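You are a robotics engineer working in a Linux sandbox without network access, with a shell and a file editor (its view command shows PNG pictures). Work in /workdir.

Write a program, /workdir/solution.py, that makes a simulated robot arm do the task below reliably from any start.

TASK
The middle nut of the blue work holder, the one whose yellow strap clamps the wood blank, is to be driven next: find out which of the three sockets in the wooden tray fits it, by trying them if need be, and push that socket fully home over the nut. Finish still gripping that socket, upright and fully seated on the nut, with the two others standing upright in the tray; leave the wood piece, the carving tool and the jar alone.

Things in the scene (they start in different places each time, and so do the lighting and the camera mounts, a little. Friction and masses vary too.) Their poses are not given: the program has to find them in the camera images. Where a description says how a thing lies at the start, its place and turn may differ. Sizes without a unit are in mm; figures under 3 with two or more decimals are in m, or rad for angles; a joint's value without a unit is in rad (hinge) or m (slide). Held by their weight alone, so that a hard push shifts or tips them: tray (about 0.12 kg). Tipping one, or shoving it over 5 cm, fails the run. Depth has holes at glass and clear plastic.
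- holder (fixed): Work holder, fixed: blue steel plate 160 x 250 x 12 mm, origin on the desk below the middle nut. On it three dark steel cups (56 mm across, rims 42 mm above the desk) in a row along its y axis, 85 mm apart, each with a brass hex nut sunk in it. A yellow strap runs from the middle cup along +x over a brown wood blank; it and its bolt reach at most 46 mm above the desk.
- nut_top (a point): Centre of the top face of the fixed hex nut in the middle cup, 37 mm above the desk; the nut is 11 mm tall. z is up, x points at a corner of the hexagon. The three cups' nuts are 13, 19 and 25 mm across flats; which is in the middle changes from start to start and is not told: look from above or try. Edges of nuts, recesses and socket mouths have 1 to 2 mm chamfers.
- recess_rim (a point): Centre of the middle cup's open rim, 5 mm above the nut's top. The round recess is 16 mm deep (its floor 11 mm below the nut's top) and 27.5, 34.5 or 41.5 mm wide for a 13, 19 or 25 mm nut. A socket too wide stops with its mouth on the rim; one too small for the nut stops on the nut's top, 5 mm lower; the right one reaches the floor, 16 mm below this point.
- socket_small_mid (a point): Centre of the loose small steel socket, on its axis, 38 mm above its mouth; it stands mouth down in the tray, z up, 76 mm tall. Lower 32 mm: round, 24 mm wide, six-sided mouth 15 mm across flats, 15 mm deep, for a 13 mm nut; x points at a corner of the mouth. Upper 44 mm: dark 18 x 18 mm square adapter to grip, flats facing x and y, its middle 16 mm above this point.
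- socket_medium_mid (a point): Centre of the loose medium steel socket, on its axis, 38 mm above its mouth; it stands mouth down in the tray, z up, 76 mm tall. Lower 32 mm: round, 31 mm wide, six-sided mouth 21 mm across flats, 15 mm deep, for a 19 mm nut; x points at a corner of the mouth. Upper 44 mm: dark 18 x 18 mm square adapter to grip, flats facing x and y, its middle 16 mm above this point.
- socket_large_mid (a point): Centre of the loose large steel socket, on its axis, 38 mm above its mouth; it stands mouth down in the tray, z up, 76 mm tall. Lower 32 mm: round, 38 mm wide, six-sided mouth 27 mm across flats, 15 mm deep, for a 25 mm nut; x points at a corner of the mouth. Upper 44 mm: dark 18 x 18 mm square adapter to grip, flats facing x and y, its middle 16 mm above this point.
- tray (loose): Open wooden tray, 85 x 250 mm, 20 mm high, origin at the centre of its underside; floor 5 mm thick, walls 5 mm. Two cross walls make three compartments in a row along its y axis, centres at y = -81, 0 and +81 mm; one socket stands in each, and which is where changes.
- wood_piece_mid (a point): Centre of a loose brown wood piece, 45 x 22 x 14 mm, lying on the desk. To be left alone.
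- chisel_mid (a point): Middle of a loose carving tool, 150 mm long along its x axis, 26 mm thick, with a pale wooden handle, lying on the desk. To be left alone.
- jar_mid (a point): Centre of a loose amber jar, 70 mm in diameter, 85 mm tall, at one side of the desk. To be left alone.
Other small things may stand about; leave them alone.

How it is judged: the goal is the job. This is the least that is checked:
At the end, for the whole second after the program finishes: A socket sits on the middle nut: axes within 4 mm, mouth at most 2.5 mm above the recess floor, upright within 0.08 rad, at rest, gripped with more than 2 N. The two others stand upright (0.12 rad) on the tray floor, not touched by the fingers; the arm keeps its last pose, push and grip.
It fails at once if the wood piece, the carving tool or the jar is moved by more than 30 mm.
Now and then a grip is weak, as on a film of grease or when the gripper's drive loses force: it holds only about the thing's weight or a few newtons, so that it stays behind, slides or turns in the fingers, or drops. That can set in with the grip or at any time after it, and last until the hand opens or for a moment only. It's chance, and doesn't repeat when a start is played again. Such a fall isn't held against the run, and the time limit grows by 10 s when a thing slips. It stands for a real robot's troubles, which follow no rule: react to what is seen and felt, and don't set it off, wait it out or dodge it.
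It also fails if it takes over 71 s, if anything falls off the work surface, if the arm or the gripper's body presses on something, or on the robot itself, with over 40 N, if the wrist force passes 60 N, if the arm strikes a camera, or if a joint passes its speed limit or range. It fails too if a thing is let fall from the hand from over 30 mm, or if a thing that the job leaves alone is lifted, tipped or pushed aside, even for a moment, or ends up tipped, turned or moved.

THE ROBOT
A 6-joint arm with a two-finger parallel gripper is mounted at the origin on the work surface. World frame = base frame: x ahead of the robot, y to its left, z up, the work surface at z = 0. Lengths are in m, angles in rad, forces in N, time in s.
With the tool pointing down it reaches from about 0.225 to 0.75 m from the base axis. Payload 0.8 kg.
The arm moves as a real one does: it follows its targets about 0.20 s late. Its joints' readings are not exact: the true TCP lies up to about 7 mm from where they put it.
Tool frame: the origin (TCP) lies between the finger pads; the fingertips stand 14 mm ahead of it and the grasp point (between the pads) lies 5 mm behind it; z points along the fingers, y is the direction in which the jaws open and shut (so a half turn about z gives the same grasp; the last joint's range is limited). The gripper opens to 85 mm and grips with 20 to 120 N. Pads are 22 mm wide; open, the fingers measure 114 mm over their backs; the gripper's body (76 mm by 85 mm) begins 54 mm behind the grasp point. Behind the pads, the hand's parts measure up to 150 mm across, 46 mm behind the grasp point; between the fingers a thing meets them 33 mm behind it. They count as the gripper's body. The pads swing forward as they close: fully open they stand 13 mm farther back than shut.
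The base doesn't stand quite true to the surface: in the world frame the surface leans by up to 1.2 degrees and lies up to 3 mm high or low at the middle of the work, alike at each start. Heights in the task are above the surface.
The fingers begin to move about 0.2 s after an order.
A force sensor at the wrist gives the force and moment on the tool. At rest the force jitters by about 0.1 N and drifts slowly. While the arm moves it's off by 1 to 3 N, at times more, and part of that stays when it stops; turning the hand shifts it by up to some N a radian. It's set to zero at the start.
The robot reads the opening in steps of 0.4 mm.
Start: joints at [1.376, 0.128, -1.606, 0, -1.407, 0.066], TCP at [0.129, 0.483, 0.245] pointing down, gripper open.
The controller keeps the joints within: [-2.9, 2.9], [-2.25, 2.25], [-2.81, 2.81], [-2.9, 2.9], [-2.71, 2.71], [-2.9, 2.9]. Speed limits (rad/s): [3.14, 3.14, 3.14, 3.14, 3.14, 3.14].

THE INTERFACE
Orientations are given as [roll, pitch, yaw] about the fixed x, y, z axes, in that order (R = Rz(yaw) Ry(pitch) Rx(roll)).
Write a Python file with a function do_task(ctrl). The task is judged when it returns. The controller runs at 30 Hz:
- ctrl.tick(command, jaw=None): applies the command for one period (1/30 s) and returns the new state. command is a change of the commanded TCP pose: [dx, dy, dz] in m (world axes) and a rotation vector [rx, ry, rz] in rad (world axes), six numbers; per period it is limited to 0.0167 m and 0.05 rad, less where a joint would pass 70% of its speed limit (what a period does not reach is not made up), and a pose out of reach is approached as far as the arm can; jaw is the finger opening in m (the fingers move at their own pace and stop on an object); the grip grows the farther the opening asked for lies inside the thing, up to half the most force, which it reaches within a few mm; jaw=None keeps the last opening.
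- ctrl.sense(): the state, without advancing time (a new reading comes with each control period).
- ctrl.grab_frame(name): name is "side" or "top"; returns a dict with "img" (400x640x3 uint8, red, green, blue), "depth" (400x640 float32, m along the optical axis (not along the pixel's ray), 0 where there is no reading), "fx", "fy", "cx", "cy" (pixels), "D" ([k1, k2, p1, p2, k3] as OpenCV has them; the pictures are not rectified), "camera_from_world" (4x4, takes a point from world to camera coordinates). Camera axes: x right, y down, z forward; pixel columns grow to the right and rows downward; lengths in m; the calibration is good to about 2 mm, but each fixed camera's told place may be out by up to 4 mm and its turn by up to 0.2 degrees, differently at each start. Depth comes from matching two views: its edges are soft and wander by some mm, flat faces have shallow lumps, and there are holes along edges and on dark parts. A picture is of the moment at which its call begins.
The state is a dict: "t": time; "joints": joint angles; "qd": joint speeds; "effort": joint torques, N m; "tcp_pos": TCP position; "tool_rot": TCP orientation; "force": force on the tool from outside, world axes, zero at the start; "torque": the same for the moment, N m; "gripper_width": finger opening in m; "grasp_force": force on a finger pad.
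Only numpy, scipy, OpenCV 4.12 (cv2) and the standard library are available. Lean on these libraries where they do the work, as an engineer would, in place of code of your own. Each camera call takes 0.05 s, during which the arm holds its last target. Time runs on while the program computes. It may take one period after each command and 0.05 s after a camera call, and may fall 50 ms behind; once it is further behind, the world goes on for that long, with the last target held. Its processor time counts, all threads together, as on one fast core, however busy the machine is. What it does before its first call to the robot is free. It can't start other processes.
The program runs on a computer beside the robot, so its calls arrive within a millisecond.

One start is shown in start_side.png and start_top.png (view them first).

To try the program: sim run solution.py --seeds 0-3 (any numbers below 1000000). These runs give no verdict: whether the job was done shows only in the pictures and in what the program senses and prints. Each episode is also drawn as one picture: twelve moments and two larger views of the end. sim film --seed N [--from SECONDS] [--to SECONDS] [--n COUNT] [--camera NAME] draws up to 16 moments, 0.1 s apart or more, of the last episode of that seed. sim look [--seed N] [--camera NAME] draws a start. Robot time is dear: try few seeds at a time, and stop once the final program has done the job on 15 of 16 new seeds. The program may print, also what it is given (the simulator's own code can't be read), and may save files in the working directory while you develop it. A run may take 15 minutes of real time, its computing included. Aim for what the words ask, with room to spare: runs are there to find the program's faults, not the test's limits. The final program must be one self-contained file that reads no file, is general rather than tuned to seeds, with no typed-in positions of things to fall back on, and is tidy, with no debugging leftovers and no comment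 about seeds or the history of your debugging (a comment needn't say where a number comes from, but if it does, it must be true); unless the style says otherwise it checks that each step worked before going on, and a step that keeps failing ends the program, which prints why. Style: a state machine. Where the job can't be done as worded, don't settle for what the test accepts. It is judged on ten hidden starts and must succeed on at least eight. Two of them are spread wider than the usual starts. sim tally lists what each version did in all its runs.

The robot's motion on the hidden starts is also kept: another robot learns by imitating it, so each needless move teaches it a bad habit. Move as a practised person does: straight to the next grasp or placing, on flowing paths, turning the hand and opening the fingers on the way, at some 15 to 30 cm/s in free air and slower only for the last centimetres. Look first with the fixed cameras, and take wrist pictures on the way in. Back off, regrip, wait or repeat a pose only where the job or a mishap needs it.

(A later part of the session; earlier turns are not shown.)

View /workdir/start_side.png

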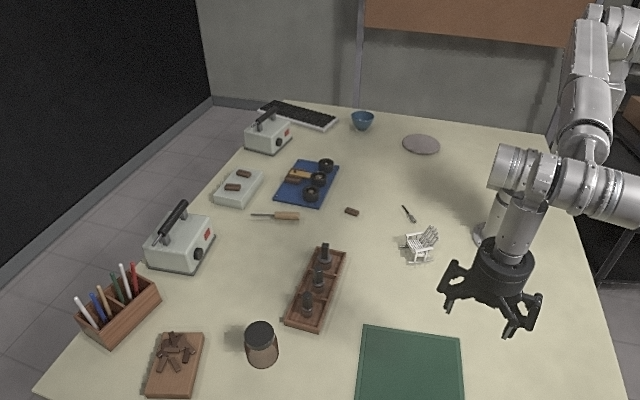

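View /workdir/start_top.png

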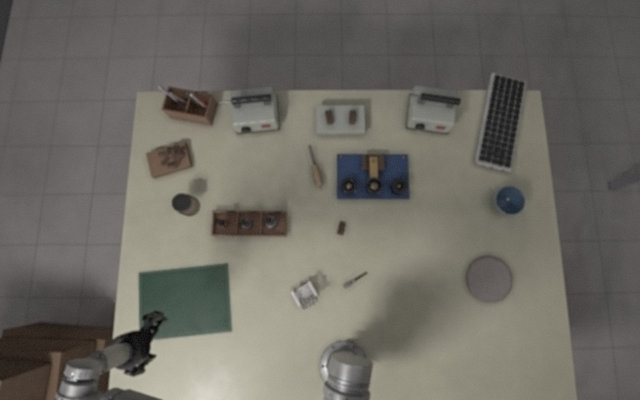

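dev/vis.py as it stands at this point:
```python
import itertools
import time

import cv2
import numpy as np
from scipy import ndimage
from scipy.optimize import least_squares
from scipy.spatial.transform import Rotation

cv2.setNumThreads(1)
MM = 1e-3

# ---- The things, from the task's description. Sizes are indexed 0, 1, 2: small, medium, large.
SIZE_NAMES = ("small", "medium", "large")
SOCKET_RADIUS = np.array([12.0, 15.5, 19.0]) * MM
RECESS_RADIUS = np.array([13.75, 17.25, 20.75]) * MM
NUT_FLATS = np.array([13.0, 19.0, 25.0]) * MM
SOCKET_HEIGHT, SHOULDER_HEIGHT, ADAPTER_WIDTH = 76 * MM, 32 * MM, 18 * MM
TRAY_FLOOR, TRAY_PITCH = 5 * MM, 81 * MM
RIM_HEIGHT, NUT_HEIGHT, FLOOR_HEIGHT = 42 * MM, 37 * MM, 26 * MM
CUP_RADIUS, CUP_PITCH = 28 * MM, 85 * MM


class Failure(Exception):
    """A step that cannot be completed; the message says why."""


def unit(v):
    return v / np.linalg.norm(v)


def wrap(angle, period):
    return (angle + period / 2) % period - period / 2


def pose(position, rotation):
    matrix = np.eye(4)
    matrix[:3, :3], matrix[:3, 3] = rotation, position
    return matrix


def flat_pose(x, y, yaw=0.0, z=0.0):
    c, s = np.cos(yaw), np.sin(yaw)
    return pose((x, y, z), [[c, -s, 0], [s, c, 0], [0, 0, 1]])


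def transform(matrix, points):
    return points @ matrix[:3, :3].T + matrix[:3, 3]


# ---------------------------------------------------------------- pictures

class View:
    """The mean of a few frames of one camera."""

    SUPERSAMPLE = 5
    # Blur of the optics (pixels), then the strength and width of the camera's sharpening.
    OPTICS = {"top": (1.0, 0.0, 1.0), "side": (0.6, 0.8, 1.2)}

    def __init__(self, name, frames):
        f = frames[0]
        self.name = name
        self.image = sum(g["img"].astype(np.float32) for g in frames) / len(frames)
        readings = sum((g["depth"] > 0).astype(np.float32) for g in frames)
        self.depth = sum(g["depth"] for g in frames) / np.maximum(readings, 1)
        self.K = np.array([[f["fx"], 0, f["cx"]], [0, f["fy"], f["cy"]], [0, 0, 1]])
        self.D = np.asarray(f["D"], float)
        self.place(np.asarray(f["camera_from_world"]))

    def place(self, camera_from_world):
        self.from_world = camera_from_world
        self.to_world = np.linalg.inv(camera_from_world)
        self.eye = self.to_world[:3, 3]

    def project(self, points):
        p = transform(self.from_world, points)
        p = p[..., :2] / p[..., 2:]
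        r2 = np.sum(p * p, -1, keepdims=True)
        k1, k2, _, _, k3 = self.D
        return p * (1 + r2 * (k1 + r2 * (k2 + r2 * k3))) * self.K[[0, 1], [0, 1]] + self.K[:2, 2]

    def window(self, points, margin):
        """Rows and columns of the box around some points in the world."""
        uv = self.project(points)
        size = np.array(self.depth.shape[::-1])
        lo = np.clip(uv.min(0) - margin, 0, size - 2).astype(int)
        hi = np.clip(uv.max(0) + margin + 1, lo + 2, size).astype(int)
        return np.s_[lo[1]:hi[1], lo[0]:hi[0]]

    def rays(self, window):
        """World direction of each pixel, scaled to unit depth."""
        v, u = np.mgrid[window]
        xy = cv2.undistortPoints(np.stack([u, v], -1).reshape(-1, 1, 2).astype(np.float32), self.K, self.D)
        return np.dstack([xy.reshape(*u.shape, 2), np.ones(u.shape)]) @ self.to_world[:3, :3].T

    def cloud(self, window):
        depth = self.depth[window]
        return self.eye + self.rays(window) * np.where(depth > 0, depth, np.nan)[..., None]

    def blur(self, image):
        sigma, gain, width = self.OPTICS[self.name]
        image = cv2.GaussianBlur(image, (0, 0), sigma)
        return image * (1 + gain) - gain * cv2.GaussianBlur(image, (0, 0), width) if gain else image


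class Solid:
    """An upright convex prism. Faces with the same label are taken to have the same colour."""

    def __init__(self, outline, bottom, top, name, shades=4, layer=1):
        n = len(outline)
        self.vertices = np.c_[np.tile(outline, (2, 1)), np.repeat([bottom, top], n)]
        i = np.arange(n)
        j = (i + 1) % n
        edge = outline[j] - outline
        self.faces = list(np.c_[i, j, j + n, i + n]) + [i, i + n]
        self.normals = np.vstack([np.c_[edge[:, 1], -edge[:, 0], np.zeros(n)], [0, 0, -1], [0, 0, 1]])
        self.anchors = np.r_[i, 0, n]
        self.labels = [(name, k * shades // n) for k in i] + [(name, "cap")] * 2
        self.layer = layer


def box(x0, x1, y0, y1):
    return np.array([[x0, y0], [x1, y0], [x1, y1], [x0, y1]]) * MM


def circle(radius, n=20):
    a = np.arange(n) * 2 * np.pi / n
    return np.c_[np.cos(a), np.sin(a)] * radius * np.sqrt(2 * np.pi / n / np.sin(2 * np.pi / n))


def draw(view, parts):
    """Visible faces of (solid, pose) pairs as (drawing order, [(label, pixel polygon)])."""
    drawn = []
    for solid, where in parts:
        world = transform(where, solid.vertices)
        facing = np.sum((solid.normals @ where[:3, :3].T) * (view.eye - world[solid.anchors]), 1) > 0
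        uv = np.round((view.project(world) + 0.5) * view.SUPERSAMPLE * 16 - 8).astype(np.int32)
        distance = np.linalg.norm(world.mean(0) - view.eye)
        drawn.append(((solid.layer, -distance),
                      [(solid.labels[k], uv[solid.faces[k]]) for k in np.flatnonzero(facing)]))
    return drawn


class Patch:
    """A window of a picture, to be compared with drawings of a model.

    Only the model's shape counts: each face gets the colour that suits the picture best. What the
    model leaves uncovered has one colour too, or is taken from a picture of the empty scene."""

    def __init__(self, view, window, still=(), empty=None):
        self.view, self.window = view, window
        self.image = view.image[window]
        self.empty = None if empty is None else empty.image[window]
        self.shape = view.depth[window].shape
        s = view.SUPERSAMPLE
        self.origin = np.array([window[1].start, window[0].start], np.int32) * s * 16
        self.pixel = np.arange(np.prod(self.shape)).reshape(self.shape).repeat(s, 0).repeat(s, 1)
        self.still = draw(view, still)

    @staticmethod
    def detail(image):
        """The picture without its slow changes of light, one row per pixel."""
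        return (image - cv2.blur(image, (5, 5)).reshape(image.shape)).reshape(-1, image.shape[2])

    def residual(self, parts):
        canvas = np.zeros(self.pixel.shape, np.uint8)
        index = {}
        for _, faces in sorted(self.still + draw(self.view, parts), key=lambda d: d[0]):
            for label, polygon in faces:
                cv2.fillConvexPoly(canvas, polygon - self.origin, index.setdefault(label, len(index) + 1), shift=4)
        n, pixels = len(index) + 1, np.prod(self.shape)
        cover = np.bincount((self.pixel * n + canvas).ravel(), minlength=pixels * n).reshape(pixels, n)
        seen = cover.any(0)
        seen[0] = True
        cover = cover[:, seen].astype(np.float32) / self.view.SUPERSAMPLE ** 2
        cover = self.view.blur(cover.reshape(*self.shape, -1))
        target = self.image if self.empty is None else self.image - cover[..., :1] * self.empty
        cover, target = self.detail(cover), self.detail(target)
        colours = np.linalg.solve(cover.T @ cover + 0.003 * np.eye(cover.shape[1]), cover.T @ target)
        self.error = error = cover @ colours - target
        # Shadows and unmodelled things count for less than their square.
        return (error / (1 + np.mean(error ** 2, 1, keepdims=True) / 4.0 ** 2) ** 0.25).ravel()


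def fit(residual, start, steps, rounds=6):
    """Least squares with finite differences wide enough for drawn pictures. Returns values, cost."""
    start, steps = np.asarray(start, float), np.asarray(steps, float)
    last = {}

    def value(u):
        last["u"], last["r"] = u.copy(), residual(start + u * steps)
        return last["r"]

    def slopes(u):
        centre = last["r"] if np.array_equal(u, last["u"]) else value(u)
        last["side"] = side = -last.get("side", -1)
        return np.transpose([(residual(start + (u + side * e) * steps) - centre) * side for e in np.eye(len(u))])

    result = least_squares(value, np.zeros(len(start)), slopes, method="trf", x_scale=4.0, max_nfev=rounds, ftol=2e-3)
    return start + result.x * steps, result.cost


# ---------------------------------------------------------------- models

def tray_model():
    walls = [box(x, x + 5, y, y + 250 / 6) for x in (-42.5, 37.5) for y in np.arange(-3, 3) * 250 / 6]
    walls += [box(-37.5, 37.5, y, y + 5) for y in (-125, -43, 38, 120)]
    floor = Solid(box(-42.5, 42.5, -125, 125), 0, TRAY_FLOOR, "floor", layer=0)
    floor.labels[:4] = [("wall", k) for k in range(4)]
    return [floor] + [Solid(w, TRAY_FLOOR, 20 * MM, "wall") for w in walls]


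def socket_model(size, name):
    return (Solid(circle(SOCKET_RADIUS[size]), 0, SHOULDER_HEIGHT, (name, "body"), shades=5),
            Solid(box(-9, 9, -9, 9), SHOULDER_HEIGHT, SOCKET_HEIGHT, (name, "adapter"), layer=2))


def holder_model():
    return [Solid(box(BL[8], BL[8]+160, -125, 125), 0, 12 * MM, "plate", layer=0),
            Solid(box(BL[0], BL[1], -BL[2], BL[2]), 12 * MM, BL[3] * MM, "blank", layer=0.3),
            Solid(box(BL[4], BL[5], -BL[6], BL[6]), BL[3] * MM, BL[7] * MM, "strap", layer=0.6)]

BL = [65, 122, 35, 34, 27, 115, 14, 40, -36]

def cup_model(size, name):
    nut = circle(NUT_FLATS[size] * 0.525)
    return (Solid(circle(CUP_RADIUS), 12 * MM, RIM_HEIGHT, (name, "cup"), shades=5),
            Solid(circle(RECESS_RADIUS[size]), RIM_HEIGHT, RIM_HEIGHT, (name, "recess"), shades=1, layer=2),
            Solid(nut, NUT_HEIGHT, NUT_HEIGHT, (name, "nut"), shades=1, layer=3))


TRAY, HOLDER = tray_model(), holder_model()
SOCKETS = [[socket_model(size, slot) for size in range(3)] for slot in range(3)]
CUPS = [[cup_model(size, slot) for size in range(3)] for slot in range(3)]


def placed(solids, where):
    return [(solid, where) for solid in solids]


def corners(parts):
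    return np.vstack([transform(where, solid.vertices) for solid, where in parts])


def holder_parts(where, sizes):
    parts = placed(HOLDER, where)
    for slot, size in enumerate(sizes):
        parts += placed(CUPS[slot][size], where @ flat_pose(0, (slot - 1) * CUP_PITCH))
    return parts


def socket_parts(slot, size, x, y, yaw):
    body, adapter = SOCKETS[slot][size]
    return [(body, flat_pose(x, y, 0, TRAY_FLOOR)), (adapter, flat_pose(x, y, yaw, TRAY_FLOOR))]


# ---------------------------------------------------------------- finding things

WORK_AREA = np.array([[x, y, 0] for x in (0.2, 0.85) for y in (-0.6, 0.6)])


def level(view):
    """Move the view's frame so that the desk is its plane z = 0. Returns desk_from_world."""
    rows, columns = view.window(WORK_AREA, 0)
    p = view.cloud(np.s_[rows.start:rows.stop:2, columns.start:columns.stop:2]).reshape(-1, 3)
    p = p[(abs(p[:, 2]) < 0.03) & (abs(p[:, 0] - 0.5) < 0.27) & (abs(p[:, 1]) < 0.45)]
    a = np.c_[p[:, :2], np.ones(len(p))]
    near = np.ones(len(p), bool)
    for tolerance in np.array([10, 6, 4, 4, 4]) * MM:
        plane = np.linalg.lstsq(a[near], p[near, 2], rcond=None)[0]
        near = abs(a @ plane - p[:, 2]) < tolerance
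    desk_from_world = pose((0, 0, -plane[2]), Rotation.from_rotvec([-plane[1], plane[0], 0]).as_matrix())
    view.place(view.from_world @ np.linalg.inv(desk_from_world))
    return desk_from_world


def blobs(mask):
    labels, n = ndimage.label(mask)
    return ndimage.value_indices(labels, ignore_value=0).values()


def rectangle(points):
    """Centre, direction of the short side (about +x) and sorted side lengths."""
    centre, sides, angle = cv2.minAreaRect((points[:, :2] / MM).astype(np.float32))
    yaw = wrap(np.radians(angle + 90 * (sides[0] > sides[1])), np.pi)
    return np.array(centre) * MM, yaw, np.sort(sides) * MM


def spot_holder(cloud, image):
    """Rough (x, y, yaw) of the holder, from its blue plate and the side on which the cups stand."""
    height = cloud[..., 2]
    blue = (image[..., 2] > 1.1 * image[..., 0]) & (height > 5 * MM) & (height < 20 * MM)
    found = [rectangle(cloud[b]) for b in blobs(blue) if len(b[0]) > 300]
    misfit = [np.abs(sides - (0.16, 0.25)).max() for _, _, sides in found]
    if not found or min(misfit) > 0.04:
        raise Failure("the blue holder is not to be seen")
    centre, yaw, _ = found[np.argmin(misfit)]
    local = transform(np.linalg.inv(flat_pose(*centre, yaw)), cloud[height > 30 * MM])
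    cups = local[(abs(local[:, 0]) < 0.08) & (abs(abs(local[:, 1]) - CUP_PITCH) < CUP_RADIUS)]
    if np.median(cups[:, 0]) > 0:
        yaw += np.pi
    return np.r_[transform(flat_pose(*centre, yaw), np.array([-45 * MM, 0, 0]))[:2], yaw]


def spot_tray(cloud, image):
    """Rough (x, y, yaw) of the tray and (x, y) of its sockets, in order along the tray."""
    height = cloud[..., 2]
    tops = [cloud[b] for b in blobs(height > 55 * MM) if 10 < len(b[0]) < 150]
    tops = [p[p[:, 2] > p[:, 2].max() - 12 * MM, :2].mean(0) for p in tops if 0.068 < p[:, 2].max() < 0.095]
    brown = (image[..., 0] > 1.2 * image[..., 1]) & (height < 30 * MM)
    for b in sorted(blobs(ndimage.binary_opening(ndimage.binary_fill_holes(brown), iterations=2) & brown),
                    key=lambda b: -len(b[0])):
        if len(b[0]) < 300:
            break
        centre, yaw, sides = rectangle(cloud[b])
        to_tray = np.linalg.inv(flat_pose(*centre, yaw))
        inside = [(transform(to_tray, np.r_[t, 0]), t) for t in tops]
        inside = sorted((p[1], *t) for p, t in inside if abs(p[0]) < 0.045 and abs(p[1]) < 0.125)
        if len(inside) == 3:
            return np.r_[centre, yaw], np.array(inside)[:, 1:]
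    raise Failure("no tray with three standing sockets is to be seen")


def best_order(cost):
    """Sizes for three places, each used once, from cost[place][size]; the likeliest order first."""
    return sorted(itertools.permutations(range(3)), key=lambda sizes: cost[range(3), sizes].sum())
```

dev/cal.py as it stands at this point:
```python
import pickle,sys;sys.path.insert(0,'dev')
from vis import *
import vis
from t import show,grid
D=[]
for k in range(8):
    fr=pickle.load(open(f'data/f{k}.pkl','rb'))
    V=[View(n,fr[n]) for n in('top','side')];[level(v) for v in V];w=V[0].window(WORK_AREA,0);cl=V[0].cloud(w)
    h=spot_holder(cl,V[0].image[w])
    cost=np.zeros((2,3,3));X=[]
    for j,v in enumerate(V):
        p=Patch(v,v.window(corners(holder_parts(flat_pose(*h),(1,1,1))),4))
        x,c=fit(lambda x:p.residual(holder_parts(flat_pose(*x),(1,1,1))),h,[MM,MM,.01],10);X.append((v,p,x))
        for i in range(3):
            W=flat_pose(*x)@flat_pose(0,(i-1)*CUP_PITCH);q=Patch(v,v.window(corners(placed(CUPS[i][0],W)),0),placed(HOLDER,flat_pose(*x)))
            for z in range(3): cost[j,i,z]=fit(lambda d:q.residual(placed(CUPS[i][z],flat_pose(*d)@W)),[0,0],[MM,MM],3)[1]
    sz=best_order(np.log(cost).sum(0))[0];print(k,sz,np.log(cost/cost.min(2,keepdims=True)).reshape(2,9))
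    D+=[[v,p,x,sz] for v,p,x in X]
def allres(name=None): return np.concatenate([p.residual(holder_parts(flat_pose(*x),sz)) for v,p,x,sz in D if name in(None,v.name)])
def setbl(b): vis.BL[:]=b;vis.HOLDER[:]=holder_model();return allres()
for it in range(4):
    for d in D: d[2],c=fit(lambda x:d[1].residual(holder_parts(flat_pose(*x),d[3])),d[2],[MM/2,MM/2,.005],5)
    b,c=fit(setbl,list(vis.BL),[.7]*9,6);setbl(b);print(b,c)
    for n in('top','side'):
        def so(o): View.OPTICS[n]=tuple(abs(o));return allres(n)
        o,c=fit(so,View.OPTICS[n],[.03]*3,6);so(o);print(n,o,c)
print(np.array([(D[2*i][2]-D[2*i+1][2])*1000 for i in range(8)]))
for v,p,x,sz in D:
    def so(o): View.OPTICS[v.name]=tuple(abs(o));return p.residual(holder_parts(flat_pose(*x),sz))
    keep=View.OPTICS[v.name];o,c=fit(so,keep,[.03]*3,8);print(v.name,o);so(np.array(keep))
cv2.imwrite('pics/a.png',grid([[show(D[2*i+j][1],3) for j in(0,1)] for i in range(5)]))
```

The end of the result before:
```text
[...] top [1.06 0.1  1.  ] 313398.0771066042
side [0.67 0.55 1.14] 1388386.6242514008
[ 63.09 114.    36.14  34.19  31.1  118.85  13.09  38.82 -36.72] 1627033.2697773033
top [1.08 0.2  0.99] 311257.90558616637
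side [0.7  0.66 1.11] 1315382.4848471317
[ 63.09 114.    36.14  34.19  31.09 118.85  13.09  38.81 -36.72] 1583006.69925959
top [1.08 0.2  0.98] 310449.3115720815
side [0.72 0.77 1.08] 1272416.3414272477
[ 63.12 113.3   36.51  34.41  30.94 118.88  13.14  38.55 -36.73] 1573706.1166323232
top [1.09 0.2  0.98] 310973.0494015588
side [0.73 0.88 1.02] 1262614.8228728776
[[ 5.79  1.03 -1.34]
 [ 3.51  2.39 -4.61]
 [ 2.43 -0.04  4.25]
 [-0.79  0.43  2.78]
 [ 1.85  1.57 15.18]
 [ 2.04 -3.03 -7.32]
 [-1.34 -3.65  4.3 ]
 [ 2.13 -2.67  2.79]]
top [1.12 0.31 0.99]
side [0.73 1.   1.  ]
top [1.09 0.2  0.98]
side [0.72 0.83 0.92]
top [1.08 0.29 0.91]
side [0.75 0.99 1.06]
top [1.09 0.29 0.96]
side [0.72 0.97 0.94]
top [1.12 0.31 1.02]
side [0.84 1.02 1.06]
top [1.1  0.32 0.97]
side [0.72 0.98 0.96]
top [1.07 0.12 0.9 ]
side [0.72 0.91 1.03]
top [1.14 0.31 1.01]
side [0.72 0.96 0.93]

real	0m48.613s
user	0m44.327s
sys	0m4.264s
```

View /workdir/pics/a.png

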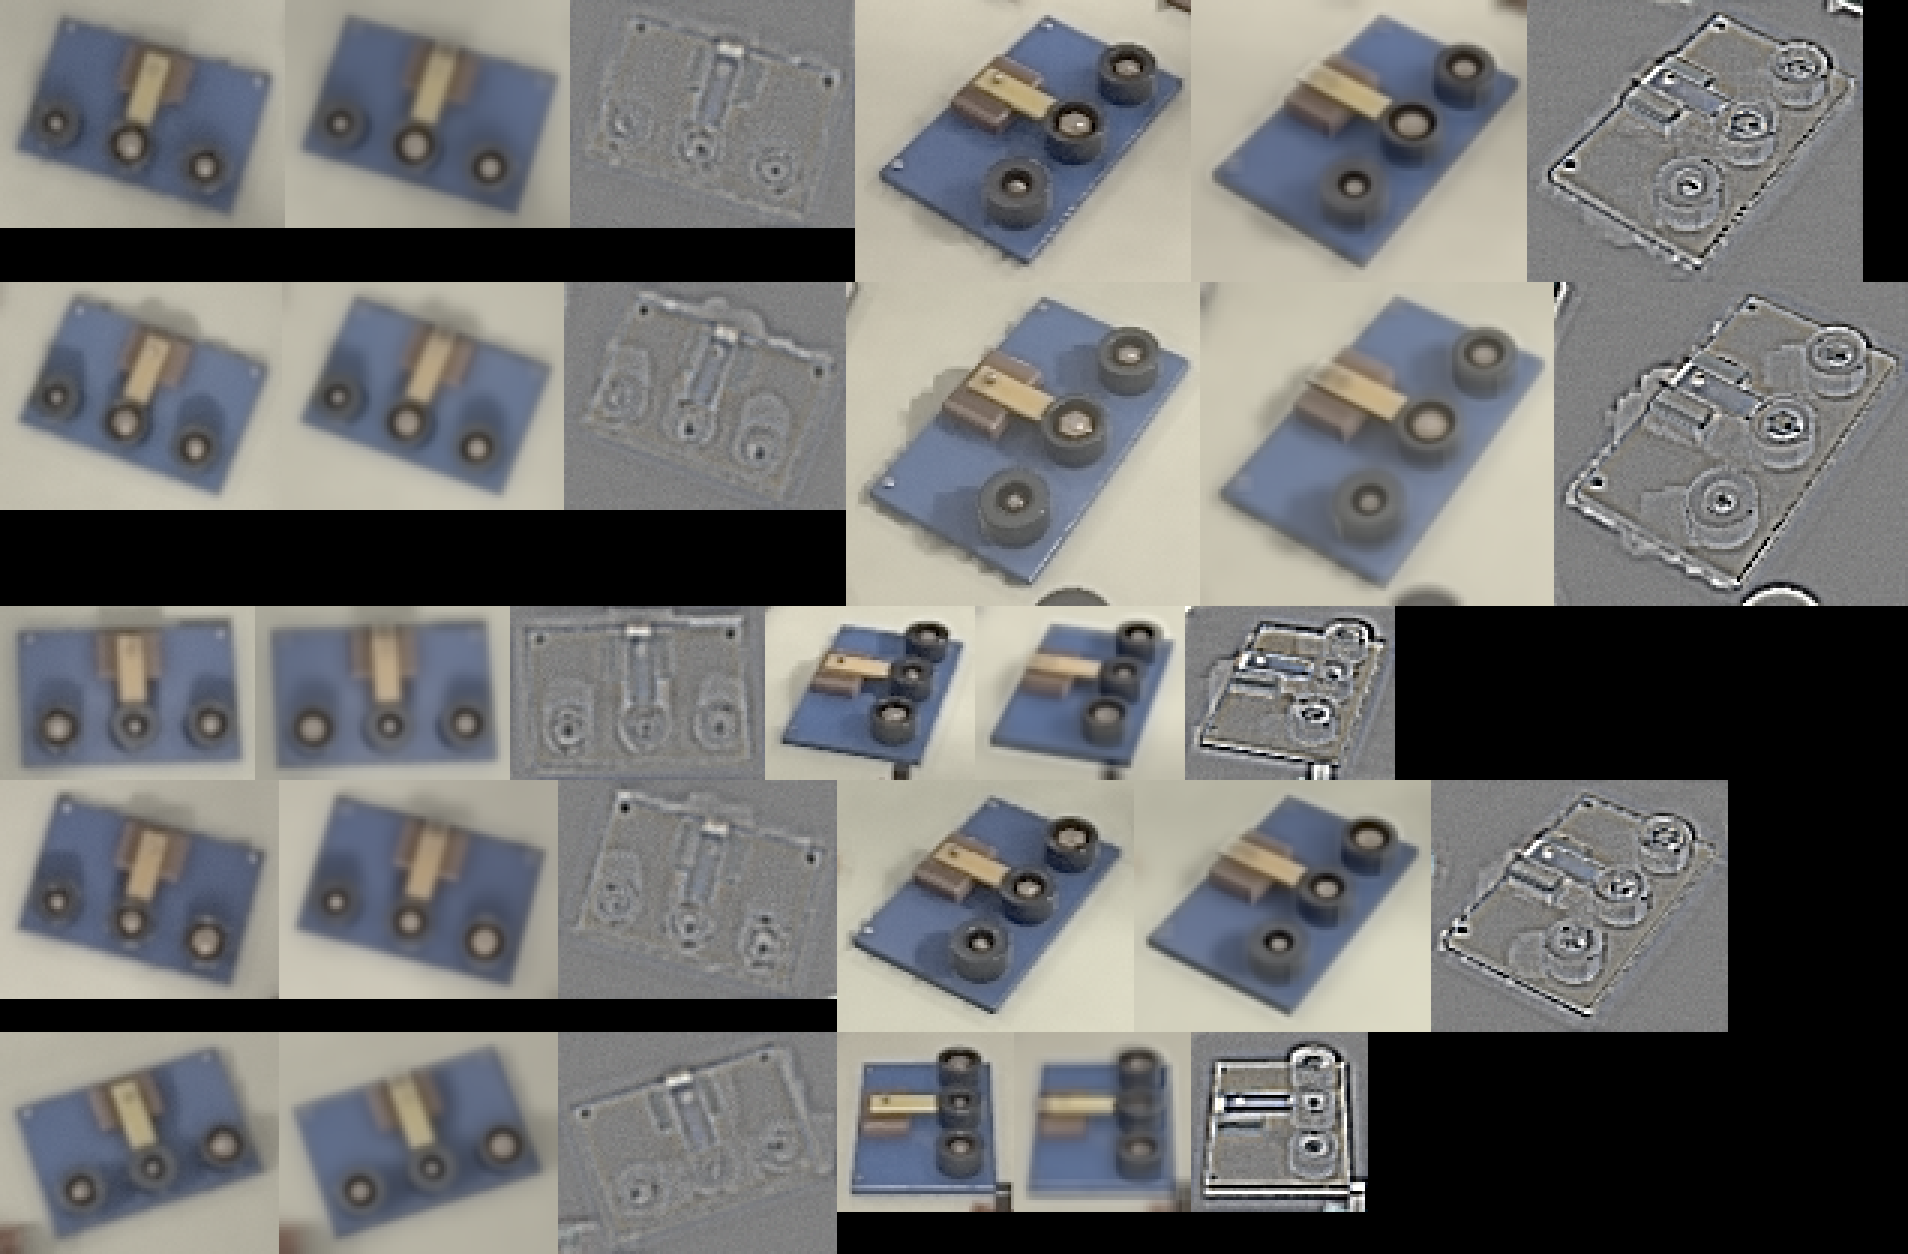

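```bash
cd /workdir; export OPENBLAS_NUM_THREADS=1; python3 - <<'E'
s=open('dev/vis.py').read()
s=s.replace('''    @staticmethod
    def detail(image):
        """The picture without its slow changes of light, one row per pixel."""
        return (image - cv2.blur(image, (5, 5)).reshape(image.shape)).reshape(-1, image.shape[2])
''','''    def detail(self, image):
        """The picture without its slow changes of light, one row per pixel."""
        fine = cv2.GaussianBlur(image, (0, 0), self.softness)
        return (fine - cv2.blur(fine, (int(4 * self.softness) * 2 + 1,) * 2)).reshape(-1, image.shape[2])
''').replace("still=(), empty=None):\n        self.view, self.window = view, window","still=(), empty=None, softness=0.6):\n        self.view, self.window, self.softness = view, window, softness")
s=s.replace("ftol=2e-3","ftol=1e-4").replace("BL = [65, 122, 35, 34, 27, 115, 14, 40, -36]","BL = [63, 113, 36, 34, 29, 110, 13, 39, -37]")
s=s.replace('"top": (1.0, 0.0, 1.0), "side": (0.6, 0.8, 1.2)','"top": (1.05, 0.2, 1.0), "side": (0.55, 0.8, 1.0)').replace("4.0 ** 2","3.0 ** 2")
open('dev/vis.py','w').write(s)
s=open('dev/cal.py').read()
s=s.replace("        x,c=fit(lambda x:p.residual(holder_parts(flat_pose(*x),(1,1,1))),h,[MM,MM,.01],10);X","        p.softness=1.5;x,c=fit(lambda x:p.residual(holder_parts(flat_pose(*x),(1,1,1))),h,[2*MM,2*MM,.02],5);p.softness=.6\n        x,c=fit(lambda x:p.residual(holder_parts(flat_pose(*x),(1,1,1))),x,[MM,MM,.01],5);X").replace("[MM/2,MM/2,.005]","[MM,MM,.01]").replace("[.7]*9","[1.2]*9")
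s=s[:s.index("for v,p,x,sz in D:\n    def so")]+s[s.index("cv2.imwrite"):]
open('dev/cal.py','w').write(s)
E
time python3 dev/cal.py
```

View /workdir/pics/a.png

```text
0 (1, 2, 0) [[0.47 0.   0.85 0.49 0.56 0.   0.   0.67 0.63]
 [0.28 0.   0.4  0.42 0.5  0.   0.   0.43 0.27]]
1 (1, 2, 0) [[0.4  0.   0.81 0.36 0.33 0.   0.   0.42 0.5 ]
 [0.1  0.   0.28 0.27 0.26 0.   0.   0.26 0.18]]
2 (1, 0, 2) [[0.3  0.   0.67 0.   0.44 0.35 0.28 0.17 0.  ]
 [0.11 0.   0.01 0.   0.17 0.25 0.25 0.03 0.  ]]
3 (2, 1, 0) [[0.38 0.56 0.   0.32 0.   0.55 0.   0.65 0.77]
 [0.23 0.37 0.   0.26 0.   0.42 0.   0.37 0.24]]
4 (2, 0, 1) [[0.6  0.6  0.   0.   0.64 0.54 0.6  0.   0.92]
 [0.33 0.26 0.   0.   0.11 0.13 0.   0.03 0.24]]
5 (0, 1, 2) [[0.   0.77 0.63 0.42 0.   0.89 0.62 0.74 0.  ]
 [0.   0.03 0.04 0.05 0.   0.21 0.39 0.15 0.  ]]
6 (2, 1, 0) [[0.36 0.2  0.   0.   0.17 0.8  0.   0.68 0.62]
 [0.27 0.26 0.   0.2  0.   0.39 0.   0.4  0.29]]
7 (1, 0, 2) [[0.38 0.   0.68 0.   0.67 0.54 0.47 0.53 0.  ]
 [0.01 0.   0.14 0.   0.24 0.28 0.41 0.28 0.  ]]
[ 62.15 110.94  36.37  34.06  29.28 102.64  12.92  39.57 -37.85] 758293.5925406996
top [1.   0.11 0.82] 167427.342618296
side [0.72 1.11 1.01] 585808.5529033314
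[ 62.15 110.94  36.37  34.06  29.28 102.64  12.92  39.57 -37.85] 748237.9257232591
top [1.02 0.2  0.81] 165944.66691414473
side [0.72 1.11 1.01] 582289.5504657982
[ 62.15 110.94  36.37  34.06  29.28 102.64  12.92  39.57 -37.85] 747681.7052521055
top [1.02 0.2  0.81] 165799.75041520045
side [0.72 1.11 1.01] 581881.9548369047
[ 62.15 110.94  36.37  34.06  29.28 102.64  12.92  39.57 -37.85] 747347.9783523787
top [1.02 0.2  0.81] 165772.8216488154
side [0.72 1.11 1.01] 581575.1567035629
[[ 5.92  0.7  -1.89]
 [ 3.1   2.52 -4.1 ]
 [ 1.53 -2.64  2.77]
 [-1.14  0.35 -3.11]
 [-3.8   5.72 -3.87]
 [ 0.84 -6.09 -9.2 ]
 [-1.69 -5.06  0.45]
 [ 1.14 -4.49 -0.38]]

real	0m46.241s
user	0m42.718s
sys	0m3.475s
```

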